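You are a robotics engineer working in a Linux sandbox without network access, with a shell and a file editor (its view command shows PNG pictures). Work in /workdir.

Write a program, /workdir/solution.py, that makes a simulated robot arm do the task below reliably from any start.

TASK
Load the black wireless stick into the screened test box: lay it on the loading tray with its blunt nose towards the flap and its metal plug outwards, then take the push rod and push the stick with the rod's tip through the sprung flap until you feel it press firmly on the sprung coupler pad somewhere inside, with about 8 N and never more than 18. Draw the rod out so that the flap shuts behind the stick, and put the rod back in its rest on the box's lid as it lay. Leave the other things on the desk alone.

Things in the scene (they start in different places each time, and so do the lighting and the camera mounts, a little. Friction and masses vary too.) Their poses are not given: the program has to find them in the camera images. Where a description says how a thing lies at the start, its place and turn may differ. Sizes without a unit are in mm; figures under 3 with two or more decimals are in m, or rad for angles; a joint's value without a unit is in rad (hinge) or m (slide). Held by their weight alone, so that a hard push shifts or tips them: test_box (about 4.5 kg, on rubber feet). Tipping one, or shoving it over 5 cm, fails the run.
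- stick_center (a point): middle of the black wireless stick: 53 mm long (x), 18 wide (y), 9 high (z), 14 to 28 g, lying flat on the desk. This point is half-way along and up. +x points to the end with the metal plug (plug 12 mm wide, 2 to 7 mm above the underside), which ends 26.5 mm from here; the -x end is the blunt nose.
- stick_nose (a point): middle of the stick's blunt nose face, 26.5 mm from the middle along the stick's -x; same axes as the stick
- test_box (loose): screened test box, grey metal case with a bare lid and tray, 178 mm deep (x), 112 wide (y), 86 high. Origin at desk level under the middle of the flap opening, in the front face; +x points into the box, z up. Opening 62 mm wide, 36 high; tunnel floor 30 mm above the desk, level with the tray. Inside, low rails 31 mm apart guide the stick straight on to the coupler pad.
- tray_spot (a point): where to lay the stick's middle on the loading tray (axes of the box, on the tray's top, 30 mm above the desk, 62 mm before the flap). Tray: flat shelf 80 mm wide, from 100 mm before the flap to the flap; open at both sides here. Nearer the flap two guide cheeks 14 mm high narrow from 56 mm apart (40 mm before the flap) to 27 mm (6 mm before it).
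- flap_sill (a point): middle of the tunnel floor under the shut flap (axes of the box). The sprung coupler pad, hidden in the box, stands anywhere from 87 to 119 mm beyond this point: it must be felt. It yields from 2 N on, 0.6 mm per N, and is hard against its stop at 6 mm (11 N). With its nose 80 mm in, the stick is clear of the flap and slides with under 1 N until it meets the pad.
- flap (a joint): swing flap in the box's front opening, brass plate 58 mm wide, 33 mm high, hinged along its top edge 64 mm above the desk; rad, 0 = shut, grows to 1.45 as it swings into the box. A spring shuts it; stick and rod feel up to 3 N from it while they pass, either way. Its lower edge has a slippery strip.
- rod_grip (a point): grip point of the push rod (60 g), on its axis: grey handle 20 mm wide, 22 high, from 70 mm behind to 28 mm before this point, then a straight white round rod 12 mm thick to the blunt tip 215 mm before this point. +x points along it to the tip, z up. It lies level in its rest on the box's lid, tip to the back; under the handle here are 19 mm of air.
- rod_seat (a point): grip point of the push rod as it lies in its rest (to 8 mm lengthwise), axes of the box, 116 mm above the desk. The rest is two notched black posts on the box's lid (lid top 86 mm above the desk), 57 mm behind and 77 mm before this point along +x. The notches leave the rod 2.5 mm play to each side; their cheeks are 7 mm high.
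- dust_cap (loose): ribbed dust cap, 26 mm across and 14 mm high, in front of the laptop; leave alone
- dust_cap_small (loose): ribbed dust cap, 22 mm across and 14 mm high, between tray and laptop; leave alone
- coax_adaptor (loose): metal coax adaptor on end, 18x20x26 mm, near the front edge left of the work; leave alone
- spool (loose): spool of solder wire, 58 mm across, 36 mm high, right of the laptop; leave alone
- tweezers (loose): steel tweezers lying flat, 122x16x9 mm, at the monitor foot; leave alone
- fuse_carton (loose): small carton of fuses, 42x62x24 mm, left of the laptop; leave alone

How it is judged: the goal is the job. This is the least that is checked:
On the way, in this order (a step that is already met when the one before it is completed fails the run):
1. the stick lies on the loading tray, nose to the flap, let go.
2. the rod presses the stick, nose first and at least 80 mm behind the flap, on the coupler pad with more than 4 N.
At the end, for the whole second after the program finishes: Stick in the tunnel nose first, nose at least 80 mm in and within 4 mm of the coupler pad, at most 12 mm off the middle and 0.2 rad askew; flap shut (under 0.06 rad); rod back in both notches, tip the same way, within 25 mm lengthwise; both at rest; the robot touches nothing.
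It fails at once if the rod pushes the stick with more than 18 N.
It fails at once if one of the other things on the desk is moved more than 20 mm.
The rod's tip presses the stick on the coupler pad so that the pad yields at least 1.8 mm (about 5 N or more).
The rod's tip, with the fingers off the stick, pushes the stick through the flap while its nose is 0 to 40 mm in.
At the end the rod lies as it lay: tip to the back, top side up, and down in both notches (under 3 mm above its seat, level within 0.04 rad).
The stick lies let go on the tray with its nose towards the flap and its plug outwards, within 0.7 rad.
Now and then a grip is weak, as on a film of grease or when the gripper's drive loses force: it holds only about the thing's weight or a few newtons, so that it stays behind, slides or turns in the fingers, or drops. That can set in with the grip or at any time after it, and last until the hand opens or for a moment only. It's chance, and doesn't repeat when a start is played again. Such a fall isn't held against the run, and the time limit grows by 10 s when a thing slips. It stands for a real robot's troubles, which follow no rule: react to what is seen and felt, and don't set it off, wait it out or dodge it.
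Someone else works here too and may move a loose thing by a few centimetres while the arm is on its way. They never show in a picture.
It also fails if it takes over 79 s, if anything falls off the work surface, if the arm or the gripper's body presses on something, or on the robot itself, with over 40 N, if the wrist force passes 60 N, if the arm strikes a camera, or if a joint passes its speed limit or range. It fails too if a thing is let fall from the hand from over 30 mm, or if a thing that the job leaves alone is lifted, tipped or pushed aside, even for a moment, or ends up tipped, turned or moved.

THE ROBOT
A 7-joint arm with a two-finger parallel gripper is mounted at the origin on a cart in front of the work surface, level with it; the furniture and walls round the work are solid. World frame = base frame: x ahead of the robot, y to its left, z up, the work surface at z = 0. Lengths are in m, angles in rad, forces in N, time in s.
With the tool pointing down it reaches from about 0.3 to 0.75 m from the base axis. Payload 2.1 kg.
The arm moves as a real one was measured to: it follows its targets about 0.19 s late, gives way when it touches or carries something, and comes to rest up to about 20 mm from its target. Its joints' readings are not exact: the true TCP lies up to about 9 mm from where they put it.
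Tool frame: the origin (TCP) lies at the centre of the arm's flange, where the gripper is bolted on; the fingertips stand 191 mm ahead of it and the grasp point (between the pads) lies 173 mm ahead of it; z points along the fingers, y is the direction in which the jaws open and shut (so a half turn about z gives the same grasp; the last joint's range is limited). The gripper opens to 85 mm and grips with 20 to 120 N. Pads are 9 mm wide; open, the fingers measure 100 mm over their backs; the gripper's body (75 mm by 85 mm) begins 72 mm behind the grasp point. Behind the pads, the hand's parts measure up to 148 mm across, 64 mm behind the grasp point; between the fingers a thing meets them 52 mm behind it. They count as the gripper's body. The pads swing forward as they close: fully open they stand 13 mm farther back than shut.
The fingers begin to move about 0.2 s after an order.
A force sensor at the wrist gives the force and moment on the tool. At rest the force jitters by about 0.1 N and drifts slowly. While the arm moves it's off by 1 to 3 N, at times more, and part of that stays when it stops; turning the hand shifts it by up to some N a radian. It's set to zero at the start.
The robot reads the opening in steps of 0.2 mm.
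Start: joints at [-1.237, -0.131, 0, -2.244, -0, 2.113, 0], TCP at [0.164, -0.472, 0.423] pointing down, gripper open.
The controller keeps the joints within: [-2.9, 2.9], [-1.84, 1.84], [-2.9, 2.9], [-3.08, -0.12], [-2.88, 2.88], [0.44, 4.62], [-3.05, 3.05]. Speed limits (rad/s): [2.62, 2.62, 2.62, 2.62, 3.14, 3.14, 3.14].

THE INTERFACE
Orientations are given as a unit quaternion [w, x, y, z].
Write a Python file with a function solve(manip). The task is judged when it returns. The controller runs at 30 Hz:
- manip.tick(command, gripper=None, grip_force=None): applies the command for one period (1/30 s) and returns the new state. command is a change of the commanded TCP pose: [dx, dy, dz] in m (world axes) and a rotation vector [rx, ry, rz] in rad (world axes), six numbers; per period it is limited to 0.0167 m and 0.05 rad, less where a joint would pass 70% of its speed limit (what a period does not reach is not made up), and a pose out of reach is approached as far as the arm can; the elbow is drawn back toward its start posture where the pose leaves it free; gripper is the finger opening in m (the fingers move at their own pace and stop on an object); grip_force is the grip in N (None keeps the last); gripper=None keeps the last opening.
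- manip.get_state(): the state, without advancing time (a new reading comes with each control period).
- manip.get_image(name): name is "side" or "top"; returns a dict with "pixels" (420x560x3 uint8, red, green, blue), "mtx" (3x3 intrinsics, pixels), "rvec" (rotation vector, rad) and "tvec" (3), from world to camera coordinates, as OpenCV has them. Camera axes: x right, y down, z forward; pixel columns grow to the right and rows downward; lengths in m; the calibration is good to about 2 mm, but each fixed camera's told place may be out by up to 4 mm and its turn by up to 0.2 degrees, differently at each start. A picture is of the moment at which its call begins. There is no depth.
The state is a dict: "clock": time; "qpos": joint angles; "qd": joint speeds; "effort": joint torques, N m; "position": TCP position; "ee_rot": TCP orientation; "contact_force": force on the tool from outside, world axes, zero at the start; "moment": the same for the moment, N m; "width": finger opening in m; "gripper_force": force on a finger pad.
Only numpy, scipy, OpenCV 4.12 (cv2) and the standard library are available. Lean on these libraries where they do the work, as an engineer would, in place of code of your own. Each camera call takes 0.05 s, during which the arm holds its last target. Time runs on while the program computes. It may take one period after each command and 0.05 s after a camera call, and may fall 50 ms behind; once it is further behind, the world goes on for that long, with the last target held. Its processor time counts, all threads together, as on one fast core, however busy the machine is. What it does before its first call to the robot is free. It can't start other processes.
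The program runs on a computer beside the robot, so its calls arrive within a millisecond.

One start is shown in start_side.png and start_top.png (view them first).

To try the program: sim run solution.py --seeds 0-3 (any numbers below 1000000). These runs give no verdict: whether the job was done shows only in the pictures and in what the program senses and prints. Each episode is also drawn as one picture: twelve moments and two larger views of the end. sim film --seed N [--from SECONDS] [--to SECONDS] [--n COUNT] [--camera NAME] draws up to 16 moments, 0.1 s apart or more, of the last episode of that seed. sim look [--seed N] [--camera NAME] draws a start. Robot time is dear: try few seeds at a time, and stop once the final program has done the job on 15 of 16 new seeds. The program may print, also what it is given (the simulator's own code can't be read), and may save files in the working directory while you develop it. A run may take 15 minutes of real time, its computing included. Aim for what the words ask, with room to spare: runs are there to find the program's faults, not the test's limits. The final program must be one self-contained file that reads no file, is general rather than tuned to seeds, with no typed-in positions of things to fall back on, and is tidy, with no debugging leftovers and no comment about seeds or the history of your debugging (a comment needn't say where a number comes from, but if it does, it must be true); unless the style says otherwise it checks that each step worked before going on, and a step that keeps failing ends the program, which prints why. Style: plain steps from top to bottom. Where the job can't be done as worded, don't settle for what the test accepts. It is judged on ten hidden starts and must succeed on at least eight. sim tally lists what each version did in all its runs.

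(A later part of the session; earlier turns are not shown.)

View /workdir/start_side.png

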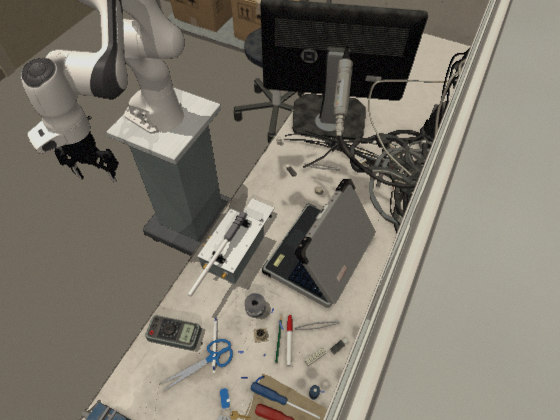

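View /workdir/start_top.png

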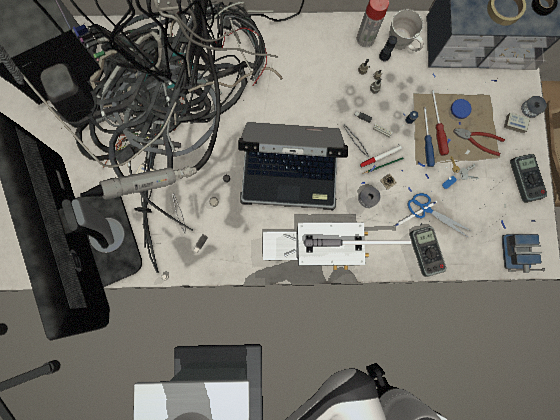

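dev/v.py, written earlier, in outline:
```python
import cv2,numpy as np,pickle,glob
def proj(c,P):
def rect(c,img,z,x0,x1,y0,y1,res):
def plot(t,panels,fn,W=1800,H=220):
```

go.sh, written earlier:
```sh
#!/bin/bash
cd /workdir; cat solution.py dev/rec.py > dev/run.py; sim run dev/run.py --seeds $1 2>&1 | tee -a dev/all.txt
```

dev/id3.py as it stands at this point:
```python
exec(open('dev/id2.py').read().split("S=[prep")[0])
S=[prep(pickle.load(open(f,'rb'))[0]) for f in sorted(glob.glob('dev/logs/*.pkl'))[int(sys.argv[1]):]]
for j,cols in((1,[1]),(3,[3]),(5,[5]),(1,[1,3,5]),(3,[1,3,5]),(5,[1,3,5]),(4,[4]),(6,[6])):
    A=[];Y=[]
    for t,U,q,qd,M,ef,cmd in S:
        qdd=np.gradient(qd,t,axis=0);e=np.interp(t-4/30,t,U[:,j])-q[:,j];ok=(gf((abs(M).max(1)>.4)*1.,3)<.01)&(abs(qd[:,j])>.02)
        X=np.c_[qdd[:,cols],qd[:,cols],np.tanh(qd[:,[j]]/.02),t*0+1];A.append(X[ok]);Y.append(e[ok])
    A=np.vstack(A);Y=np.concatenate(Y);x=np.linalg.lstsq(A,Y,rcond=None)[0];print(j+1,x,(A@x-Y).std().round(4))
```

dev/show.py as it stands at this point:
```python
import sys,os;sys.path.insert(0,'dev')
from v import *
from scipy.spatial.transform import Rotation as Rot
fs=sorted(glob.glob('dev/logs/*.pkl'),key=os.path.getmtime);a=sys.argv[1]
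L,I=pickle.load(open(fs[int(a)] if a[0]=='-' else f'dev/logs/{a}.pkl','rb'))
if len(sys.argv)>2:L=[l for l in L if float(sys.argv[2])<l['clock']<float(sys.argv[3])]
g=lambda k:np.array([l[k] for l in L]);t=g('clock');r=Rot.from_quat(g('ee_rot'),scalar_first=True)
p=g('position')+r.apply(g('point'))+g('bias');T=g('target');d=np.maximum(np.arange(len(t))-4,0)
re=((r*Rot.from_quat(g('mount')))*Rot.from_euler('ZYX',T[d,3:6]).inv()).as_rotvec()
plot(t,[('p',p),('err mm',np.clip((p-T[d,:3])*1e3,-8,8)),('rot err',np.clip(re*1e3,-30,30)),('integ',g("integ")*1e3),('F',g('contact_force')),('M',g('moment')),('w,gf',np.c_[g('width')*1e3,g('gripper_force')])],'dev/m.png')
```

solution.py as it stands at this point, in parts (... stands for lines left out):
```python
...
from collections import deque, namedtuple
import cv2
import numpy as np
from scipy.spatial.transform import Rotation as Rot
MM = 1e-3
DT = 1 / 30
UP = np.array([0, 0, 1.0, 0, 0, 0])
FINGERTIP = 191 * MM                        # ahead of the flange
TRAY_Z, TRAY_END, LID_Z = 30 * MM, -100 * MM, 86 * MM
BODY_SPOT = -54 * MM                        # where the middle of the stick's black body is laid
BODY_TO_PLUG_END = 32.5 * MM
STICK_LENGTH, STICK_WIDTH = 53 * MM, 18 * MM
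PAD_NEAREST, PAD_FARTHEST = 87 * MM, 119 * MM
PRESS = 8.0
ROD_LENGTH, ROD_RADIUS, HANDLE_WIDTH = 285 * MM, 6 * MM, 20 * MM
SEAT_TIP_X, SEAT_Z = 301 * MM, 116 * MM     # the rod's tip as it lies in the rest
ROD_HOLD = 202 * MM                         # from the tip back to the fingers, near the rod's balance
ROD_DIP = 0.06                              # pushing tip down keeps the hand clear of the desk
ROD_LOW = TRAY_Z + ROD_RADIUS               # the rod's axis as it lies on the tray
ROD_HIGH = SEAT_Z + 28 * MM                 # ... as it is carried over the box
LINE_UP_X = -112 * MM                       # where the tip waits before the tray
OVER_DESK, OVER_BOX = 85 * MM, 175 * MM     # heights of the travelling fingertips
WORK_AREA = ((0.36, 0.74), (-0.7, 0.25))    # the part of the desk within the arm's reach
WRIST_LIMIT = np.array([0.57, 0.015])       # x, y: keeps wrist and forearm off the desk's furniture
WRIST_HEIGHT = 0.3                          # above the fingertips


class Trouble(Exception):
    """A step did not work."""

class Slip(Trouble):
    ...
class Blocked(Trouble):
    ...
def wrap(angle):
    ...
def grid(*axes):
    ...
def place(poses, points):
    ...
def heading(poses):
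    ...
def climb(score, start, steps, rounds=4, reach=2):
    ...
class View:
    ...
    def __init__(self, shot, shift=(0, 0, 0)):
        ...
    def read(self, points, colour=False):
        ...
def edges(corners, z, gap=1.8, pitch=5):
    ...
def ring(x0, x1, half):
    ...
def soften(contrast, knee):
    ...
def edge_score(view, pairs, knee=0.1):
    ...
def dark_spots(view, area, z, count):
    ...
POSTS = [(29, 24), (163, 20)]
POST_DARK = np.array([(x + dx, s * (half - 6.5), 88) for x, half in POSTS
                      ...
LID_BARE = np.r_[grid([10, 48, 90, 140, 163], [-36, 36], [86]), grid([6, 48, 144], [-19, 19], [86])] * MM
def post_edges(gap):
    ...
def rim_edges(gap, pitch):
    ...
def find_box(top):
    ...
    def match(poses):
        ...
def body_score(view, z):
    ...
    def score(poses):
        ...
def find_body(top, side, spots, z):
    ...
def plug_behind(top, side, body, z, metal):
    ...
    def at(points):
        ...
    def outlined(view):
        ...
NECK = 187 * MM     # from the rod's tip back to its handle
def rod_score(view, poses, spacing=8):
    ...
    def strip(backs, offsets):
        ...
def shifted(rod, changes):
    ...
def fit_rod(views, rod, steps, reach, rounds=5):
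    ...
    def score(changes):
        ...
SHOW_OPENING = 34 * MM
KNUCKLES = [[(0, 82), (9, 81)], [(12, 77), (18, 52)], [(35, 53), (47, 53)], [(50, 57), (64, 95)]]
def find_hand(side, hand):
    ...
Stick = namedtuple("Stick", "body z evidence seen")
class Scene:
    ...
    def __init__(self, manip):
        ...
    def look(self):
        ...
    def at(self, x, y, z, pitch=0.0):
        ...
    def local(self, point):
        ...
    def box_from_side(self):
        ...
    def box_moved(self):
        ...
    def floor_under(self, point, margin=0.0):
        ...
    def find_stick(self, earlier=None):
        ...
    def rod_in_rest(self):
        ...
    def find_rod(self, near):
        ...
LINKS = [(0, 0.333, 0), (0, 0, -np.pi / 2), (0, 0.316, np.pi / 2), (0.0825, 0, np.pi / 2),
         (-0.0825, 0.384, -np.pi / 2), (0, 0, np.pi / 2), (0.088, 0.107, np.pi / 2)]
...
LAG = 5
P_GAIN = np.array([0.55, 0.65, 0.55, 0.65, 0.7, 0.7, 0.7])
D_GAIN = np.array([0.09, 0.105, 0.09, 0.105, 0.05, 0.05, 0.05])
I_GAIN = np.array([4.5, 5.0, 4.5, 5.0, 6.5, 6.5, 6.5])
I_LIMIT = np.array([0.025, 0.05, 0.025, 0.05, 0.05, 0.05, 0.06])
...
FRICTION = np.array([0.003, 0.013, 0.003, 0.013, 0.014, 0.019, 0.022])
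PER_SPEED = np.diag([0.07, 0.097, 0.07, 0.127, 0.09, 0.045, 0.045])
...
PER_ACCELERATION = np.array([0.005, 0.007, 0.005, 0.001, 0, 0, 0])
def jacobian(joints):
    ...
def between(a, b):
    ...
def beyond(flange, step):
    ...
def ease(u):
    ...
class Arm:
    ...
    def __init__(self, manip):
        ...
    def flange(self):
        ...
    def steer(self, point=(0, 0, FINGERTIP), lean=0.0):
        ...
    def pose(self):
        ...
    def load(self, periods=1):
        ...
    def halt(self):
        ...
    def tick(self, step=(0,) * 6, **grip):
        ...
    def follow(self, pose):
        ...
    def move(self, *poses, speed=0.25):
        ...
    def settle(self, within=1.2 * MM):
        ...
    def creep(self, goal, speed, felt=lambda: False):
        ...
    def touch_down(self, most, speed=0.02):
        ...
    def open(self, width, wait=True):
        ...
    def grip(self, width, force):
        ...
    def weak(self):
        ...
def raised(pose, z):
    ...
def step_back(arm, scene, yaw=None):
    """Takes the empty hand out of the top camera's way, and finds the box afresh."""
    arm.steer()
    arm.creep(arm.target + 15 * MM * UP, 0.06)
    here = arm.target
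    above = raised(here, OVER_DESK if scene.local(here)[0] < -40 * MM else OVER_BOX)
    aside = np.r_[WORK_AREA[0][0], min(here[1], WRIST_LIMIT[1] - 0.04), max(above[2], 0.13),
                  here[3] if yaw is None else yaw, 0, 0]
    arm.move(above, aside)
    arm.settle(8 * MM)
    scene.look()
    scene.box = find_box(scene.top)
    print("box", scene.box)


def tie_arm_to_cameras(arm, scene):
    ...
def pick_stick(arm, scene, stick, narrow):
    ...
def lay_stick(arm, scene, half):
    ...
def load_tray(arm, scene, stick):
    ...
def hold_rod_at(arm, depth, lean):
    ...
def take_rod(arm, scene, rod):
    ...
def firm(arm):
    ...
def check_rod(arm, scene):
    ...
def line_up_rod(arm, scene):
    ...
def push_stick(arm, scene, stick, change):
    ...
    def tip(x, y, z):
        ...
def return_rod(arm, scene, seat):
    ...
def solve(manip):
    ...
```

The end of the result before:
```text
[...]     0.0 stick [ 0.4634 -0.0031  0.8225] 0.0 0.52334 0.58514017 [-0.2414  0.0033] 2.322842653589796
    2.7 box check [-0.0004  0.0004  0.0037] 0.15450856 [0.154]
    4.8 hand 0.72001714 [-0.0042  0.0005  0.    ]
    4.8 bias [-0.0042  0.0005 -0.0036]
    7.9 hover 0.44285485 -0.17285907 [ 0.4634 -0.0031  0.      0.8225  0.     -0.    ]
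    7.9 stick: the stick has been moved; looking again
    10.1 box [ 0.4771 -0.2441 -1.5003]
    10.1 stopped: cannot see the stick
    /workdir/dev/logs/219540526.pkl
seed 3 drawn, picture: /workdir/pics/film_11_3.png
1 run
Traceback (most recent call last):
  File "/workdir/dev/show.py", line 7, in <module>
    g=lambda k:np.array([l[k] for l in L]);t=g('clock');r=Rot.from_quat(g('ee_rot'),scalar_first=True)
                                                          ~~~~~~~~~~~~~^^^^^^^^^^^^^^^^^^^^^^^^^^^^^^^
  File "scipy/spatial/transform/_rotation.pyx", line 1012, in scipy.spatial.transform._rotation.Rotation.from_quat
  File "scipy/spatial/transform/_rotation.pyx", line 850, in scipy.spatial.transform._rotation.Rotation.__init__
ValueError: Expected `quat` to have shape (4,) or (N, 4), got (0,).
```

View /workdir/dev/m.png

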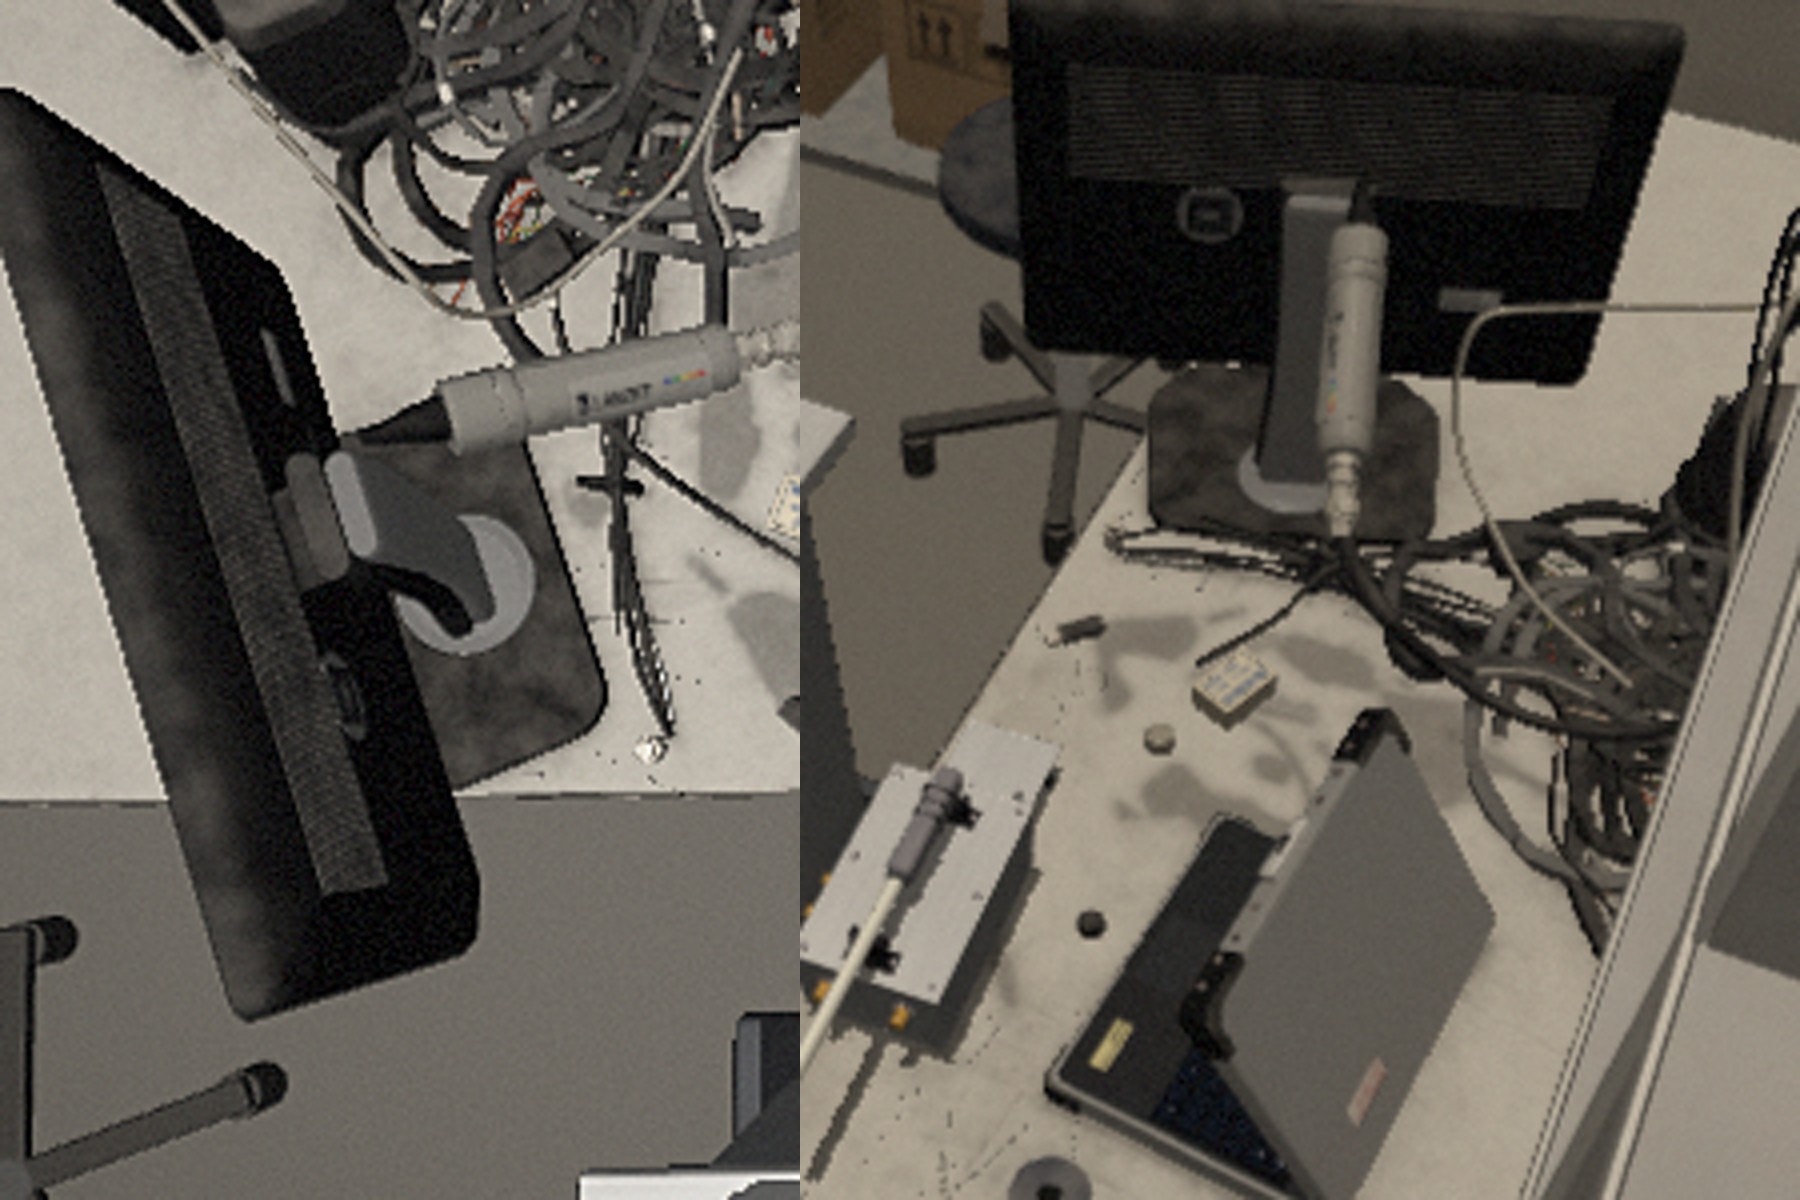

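```bash
cd /workdir; cat > dev/ims.py <<'E'
import sys,os;sys.path.insert(0,'dev')
from v import *
fs=sorted(glob.glob('dev/logs/*.pkl'),key=os.path.getmtime);a=sys.argv[1]
L,I=pickle.load(open(fs[int(a)] if a[0]=='-' else f'dev/logs/{a}.pkl','rb'))
t0,t1=float(sys.argv[2]),float(sys.argv[3]);o=[]
for a,b in zip(I[::2],I[1::2]):
    if t0<=a['s']['clock']<=t1:
        m=np.hstack([cv2.resize(a['pixels'][170:310,120:460,::-1],None,fx=3.5,fy=3.5,interpolation=cv2.INTER_CUBIC),cv2.resize(b['pixels'][110:320,150:370,::-1],(513,490),interpolation=cv2.INTER_CUBIC)])
        cv2.putText(m,'%.1f'%a['s']['clock'],(5,25),0,.9,(0,255,255),2);o.append(m)
cv2.imwrite('dev/m.png',np.vstack(o[:5]))
E
python3 dev/ims.py -1 7 11
```

View /workdir/dev/m.png

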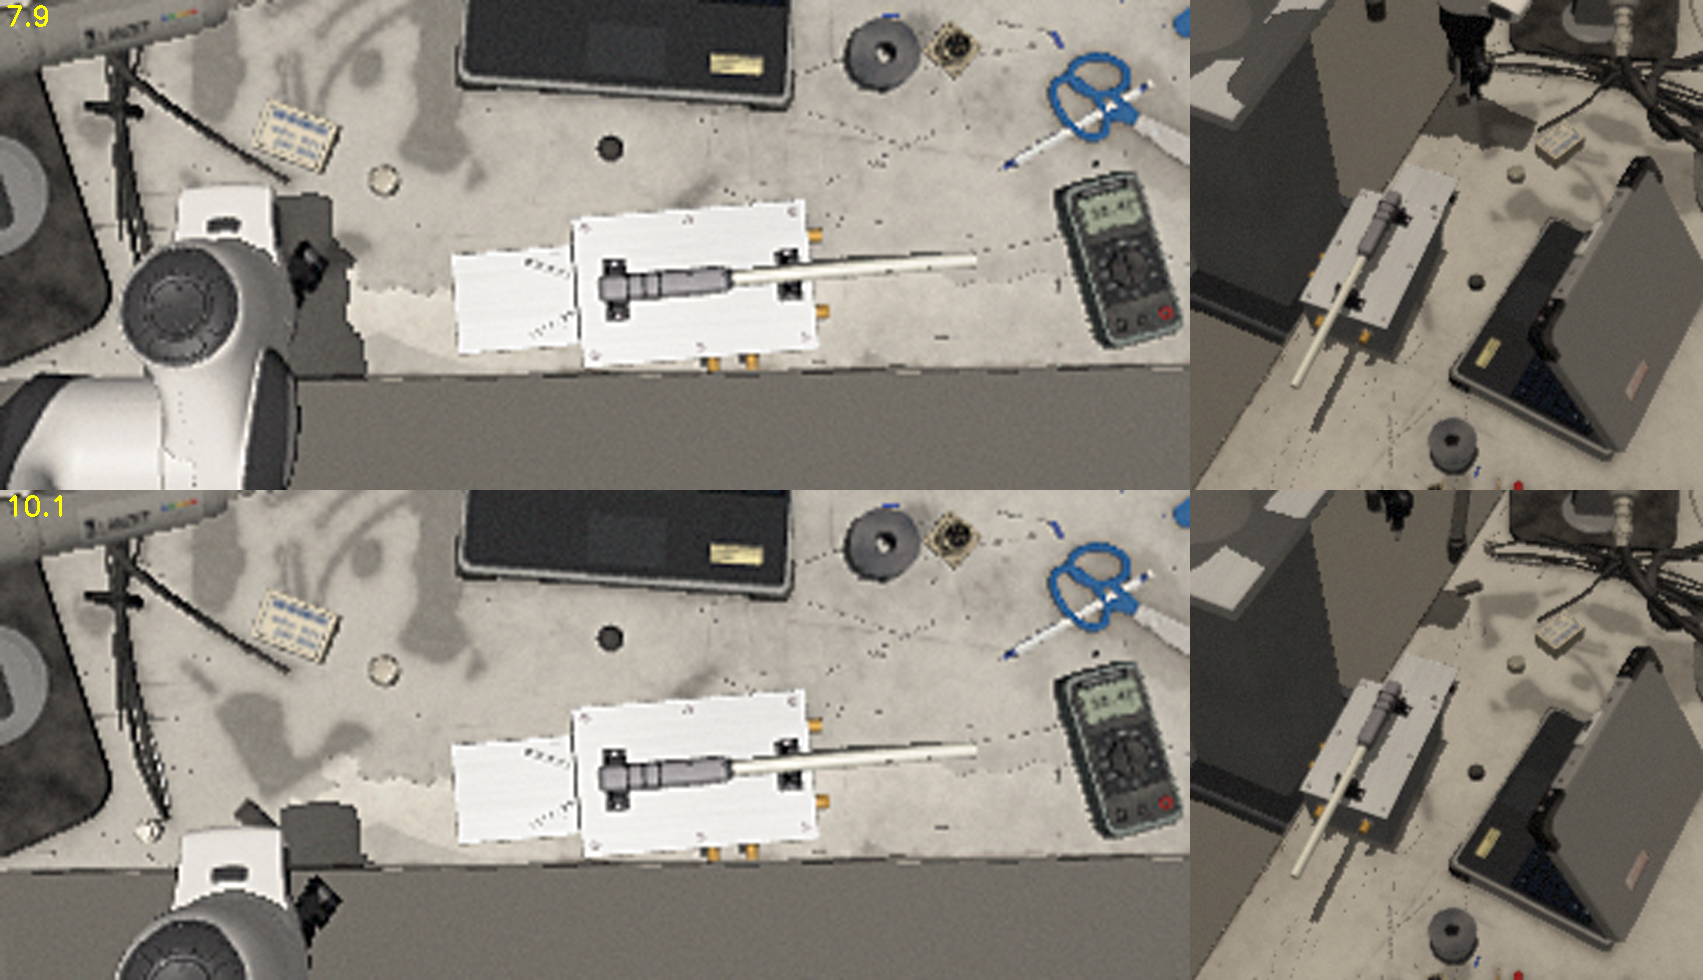

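```bash
cd /workdir; python3 - <<'E'
s=open('solution.py').read()
s=s.replace('''    aside = np.r_[WORK_AREA[0][0], min(here[1], WRIST_LIMIT[1] - 0.04), max(above[2], 0.13),
                  here[3] if yaw is None else yaw, 0, 0]''','''    aside = np.r_[STAND_BACK_X, min(here[1], WRIST_LIMIT[1] - 0.1), OVER_BOX, here[3] if yaw is None else yaw, 0, 0]''')
s=s.replace("WRIST_LIMIT = ","STAND_BACK_X = 0.315                        # here the hand hides none of the desk from above\nWRIST_LIMIT = ",1)
open('solution.py','w').write(s)
E
dev/go.sh 3; python3 dev/show.py -1 20 70
```

View /workdir/dev/m.png

```text
seed 3: ran (36.58 s, 0.21 s of it while the program computed)
  peaks (forces smoothed over 0.04 s; joint_speed as a share of its limit): {'wrist_N': 10.57, 'joint_speed': 0.45}; upsets: ['stick was moved 25 mm at 1.7 s']
  printed:
    0.0 box [ 0.4771 -0.2441 -1.5003] [-0.0038  0.0004  0.    ]
    0.0 stick [ 0.4634 -0.0031  0.8225] 0.0 0.52334 0.58514017 [-0.2414  0.0033] 2.322842653589796
    2.6 box check [-0.0004  0.0004  0.0037] 0.1545403 [0.1541]
    4.8 hand 0.73525655 [-0.0043  0.0005  0.    ]
    4.8 bias [-0.0043  0.0005 -0.0036]
    7.8 hover 0.44285485 -0.17635553 [ 0.4634 -0.0031  0.      0.8225  0.     -0.    ]
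    7.8 stick: the stick has been moved; looking again
    10.3 box [ 0.4771 -0.2441 -1.5008]
    10.3 stick [0.4504 0.0177 0.8375] 0.0 0.5390045 0.6319727 [-0.2631 -0.0083] 2.3383426535897955
    12.7 hover 0.44078588 0.5141691 [ 0.4504  0.0177  0.      0.8375 -0.0068  0.0061]
    14.9 desk True [ 0.0042  0.0001 -0.0006 -0.0003 -0.0039 -0.0048]
    16.8 grip 0.0151 40.82520972626298 [-0.154  -0.1369 -0.3211 -0.0037  0.0092 -0.0066]
    20.6 box check [-0.0004  0.      0.    ] 0.17046835 [0.1704]
    23.5 laid [-0.0025  0.0009  0.0029 -0.0004  0.0017 -0.0022] [-0.0551 -0.0024]
    26.0 box [ 0.4771 -0.2441 -1.5008]
    26.0 stick [ 0.4736 -0.1945  1.6275] 0.03 0.51191634 -0.031223714 [-0.0498  0.    ] 3.1283426535897956
    26.0 in rest [ 0.      0.0005  0.     -0.0019  0.    ] 0.27235037 [0.0006 0.0003]
    28.5 box check [ 0.0007 -0.0004 -0.0075] 0.10776914 [0.1058]
    29.9 at rod [ 0.3178 -0.2515  0.2633 -0.2599 -0.038  -0.0029] 0.18040259254942567
    30.6 grip 0.01661 98.86955284394901 [-1.623   0.384   2.3235  0.3077  0.4782  0.1079]
    30.6 held [-0.0005 -0.0009  0.0006  0.0001 -0.001  -0.001 ]
    34.1 held rod [ 0.0009 -0.0037  0.      0.     -0.0431] 0.20626147 [-0.03   -0.002   0.0083  0.      0.01  ] 0.1587725
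    35.3 stopped: the grip has gone weak
    /workdir/dev/logs/219640624.pkl
seed 3 drawn, picture: /workdir/pics/film_12_3.png
1 run
```

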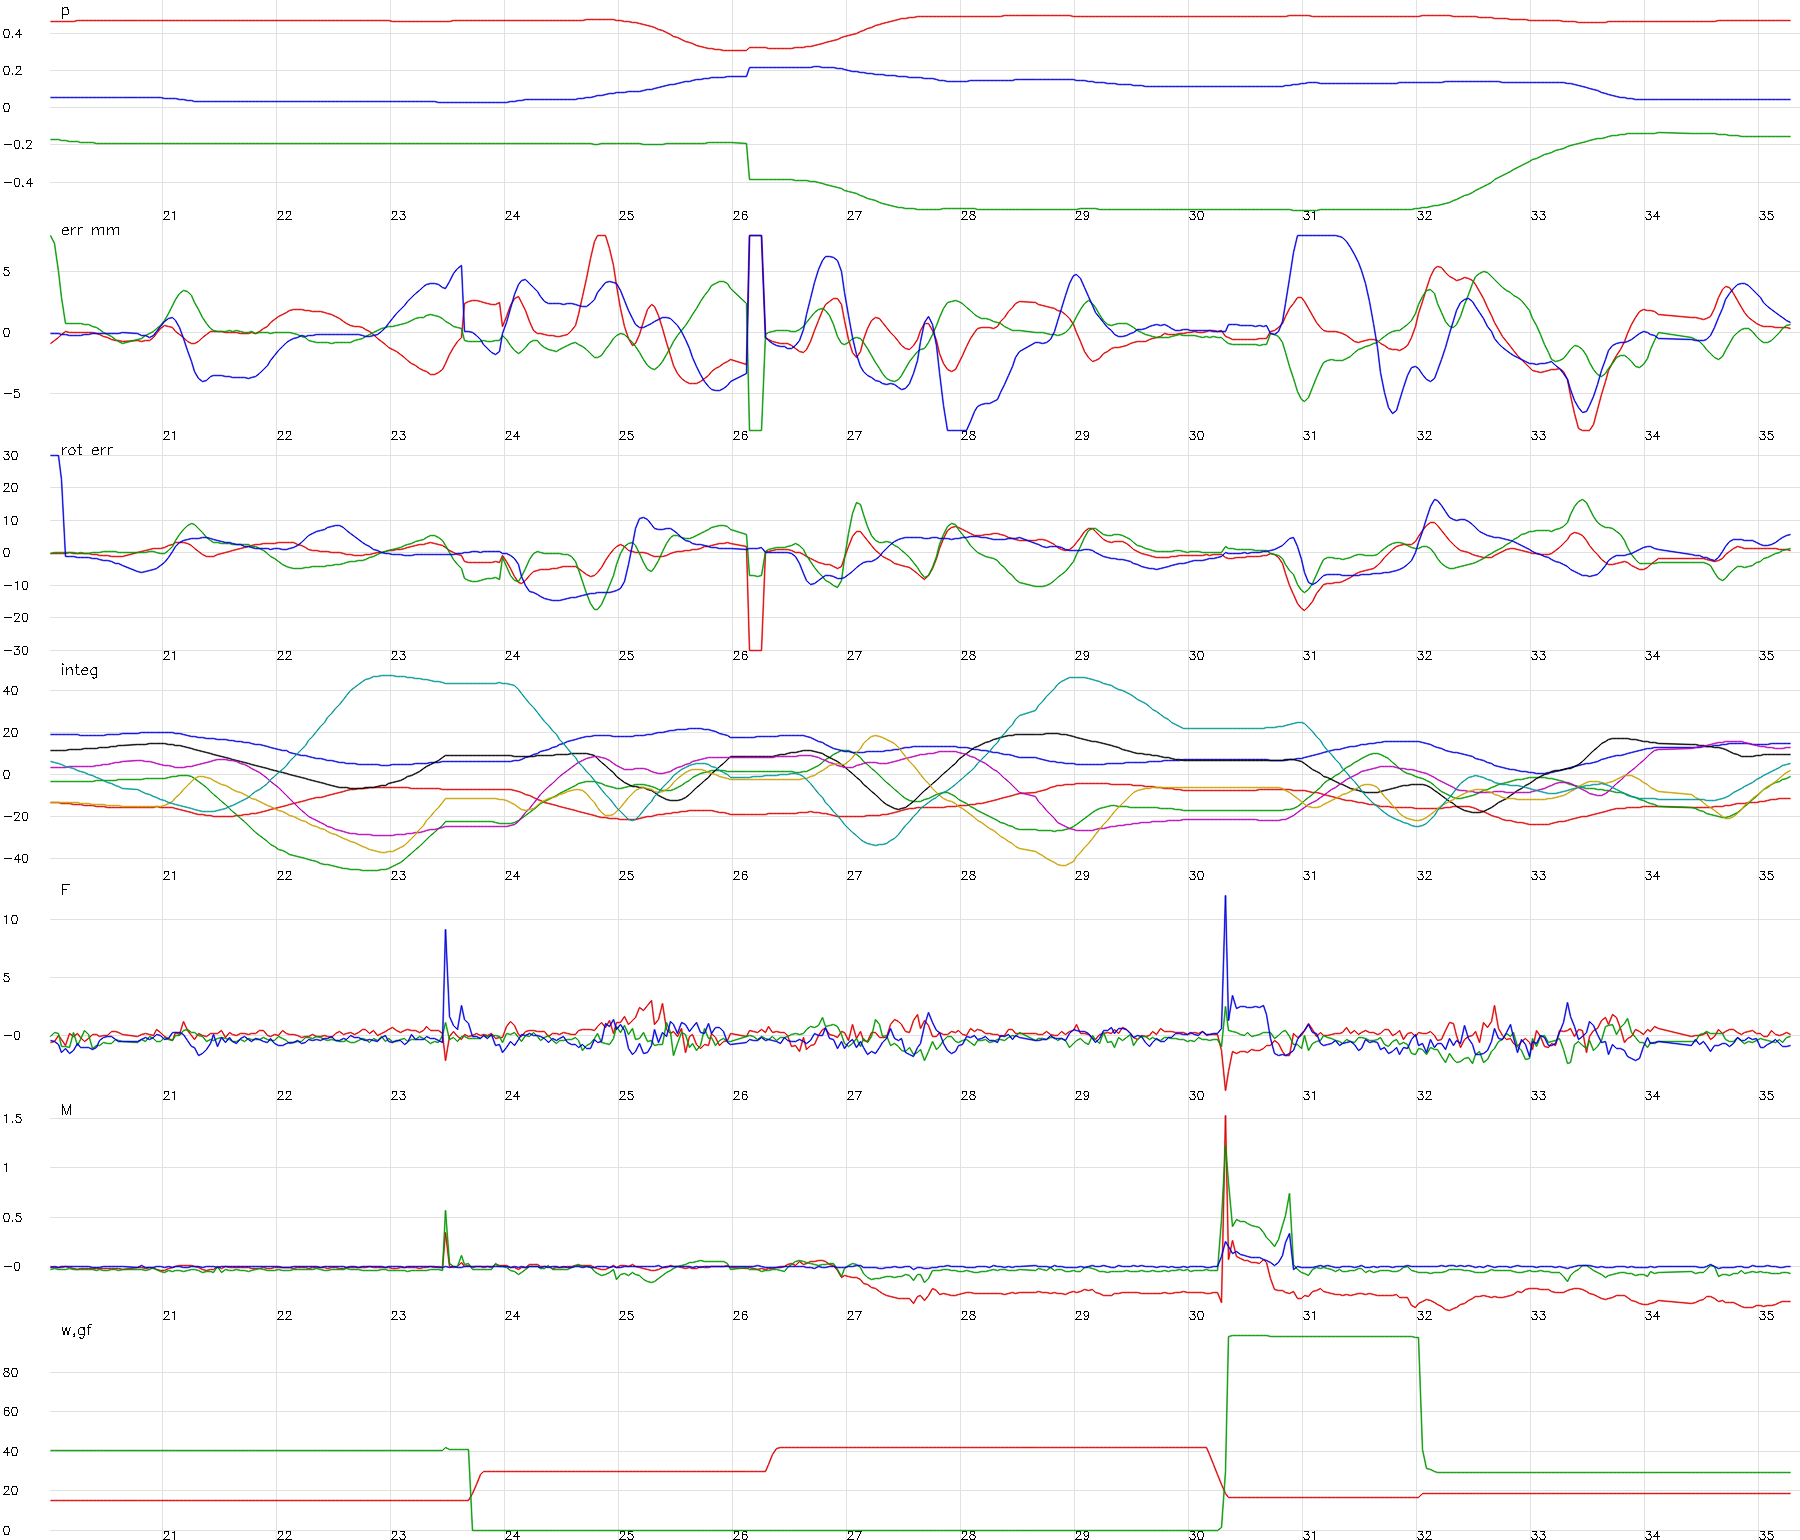

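```bash
cd /workdir; cat > dev/id4.py <<'E'
exec(open('dev/id2.py').read().split("S=[prep")[0])
fs=sorted(glob.glob('dev/logs/*.pkl'));S=[prep(pickle.load(open(f,'rb'))[0]) for f in fs];pickle.dump(S,open('dev/S.pkl','wb'))
Js=[np.array([fk(x)[1] for x in s[2]]) for s in S]
def grav(q):
    a=q[:,1];b=a-q[:,3];c=b-q[:,5];return np.c_[np.sin(a),np.cos(a),np.sin(b),np.cos(b),np.sin(c),np.cos(c)]
for d in (0.033,.05,.06,.067,.075,.085,.1):
    A=[];Y=[]
    for (t,U,q,qd,M,ef,cmd),J in zip(S,Js):
        e=np.array([np.interp(t-d,t,U[:,j]) for j in range(7)]).T-q
        def cart(v,rows):return np.einsum('nij,ni->nj',J[:,rows],np.einsum('nij,nj->ni',J[:,rows],v))
        P,R=[0,1,2],[3,4,5];c=[cart(e,P),cart(e,R),-cart(qd,P),-cart(qd,R)];G=grav(q)
        for k,j in enumerate((1,3,5)):
            X=np.zeros((len(t),28));X[:,k]=e[:,j];X[:,3+k]=-qd[:,j];X[:,6:10]=np.array([x[:,j] for x in c]).T;X[:,10+6*k:16+6*k]=G
            ok=np.r_[0,np.diff(t)]<.04;ok=gf(1.-ok,2)<.01
            A.append((X-gf(X,10,axis=0))[ok]);Y.append((ef[:,j]-gf(ef[:,j],10))[ok])
    A=np.vstack(A);Y=np.concatenate(Y);x=np.linalg.lstsq(A,Y,rcond=None)[0];print(d,x[:10].round(2),(A@x-Y).std().round(3),Y.std().round(2))
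E
python3 dev/id4.py
```

```text
0.033 [ 37.61   7.42  19.23   7.55   1.26   2.2  193.14  -1.23   3.72  -2.26] 0.425 1.67
0.05 [ 39.57  13.16  22.53   7.86   2.77   2.44 244.79   5.63  11.86  -0.8 ] 0.306 1.67
0.06 [ 38.85  17.37  23.8    7.76   3.84   2.49 284.33   9.33  18.17   0.29] 0.214 1.67
0.067 [ 37.45  20.14  24.19   7.56   4.51   2.46 314.4   10.34  23.09   0.9 ] 0.159 1.67
0.075 [ 35.4   25.82  26.01   7.31   5.71   2.5  365.57  14.14  29.41   1.7 ] 0.094 1.67
0.085 [ 30.5   33.2   27.42   6.67   7.12   2.5  441.91  13.77  38.98   1.94] 0.153 1.67
0.1 [ 27.41  33.13  30.18   6.57   6.36   3.13 478.08  -1.27  42.33  -0.64] 0.457 1.67
```

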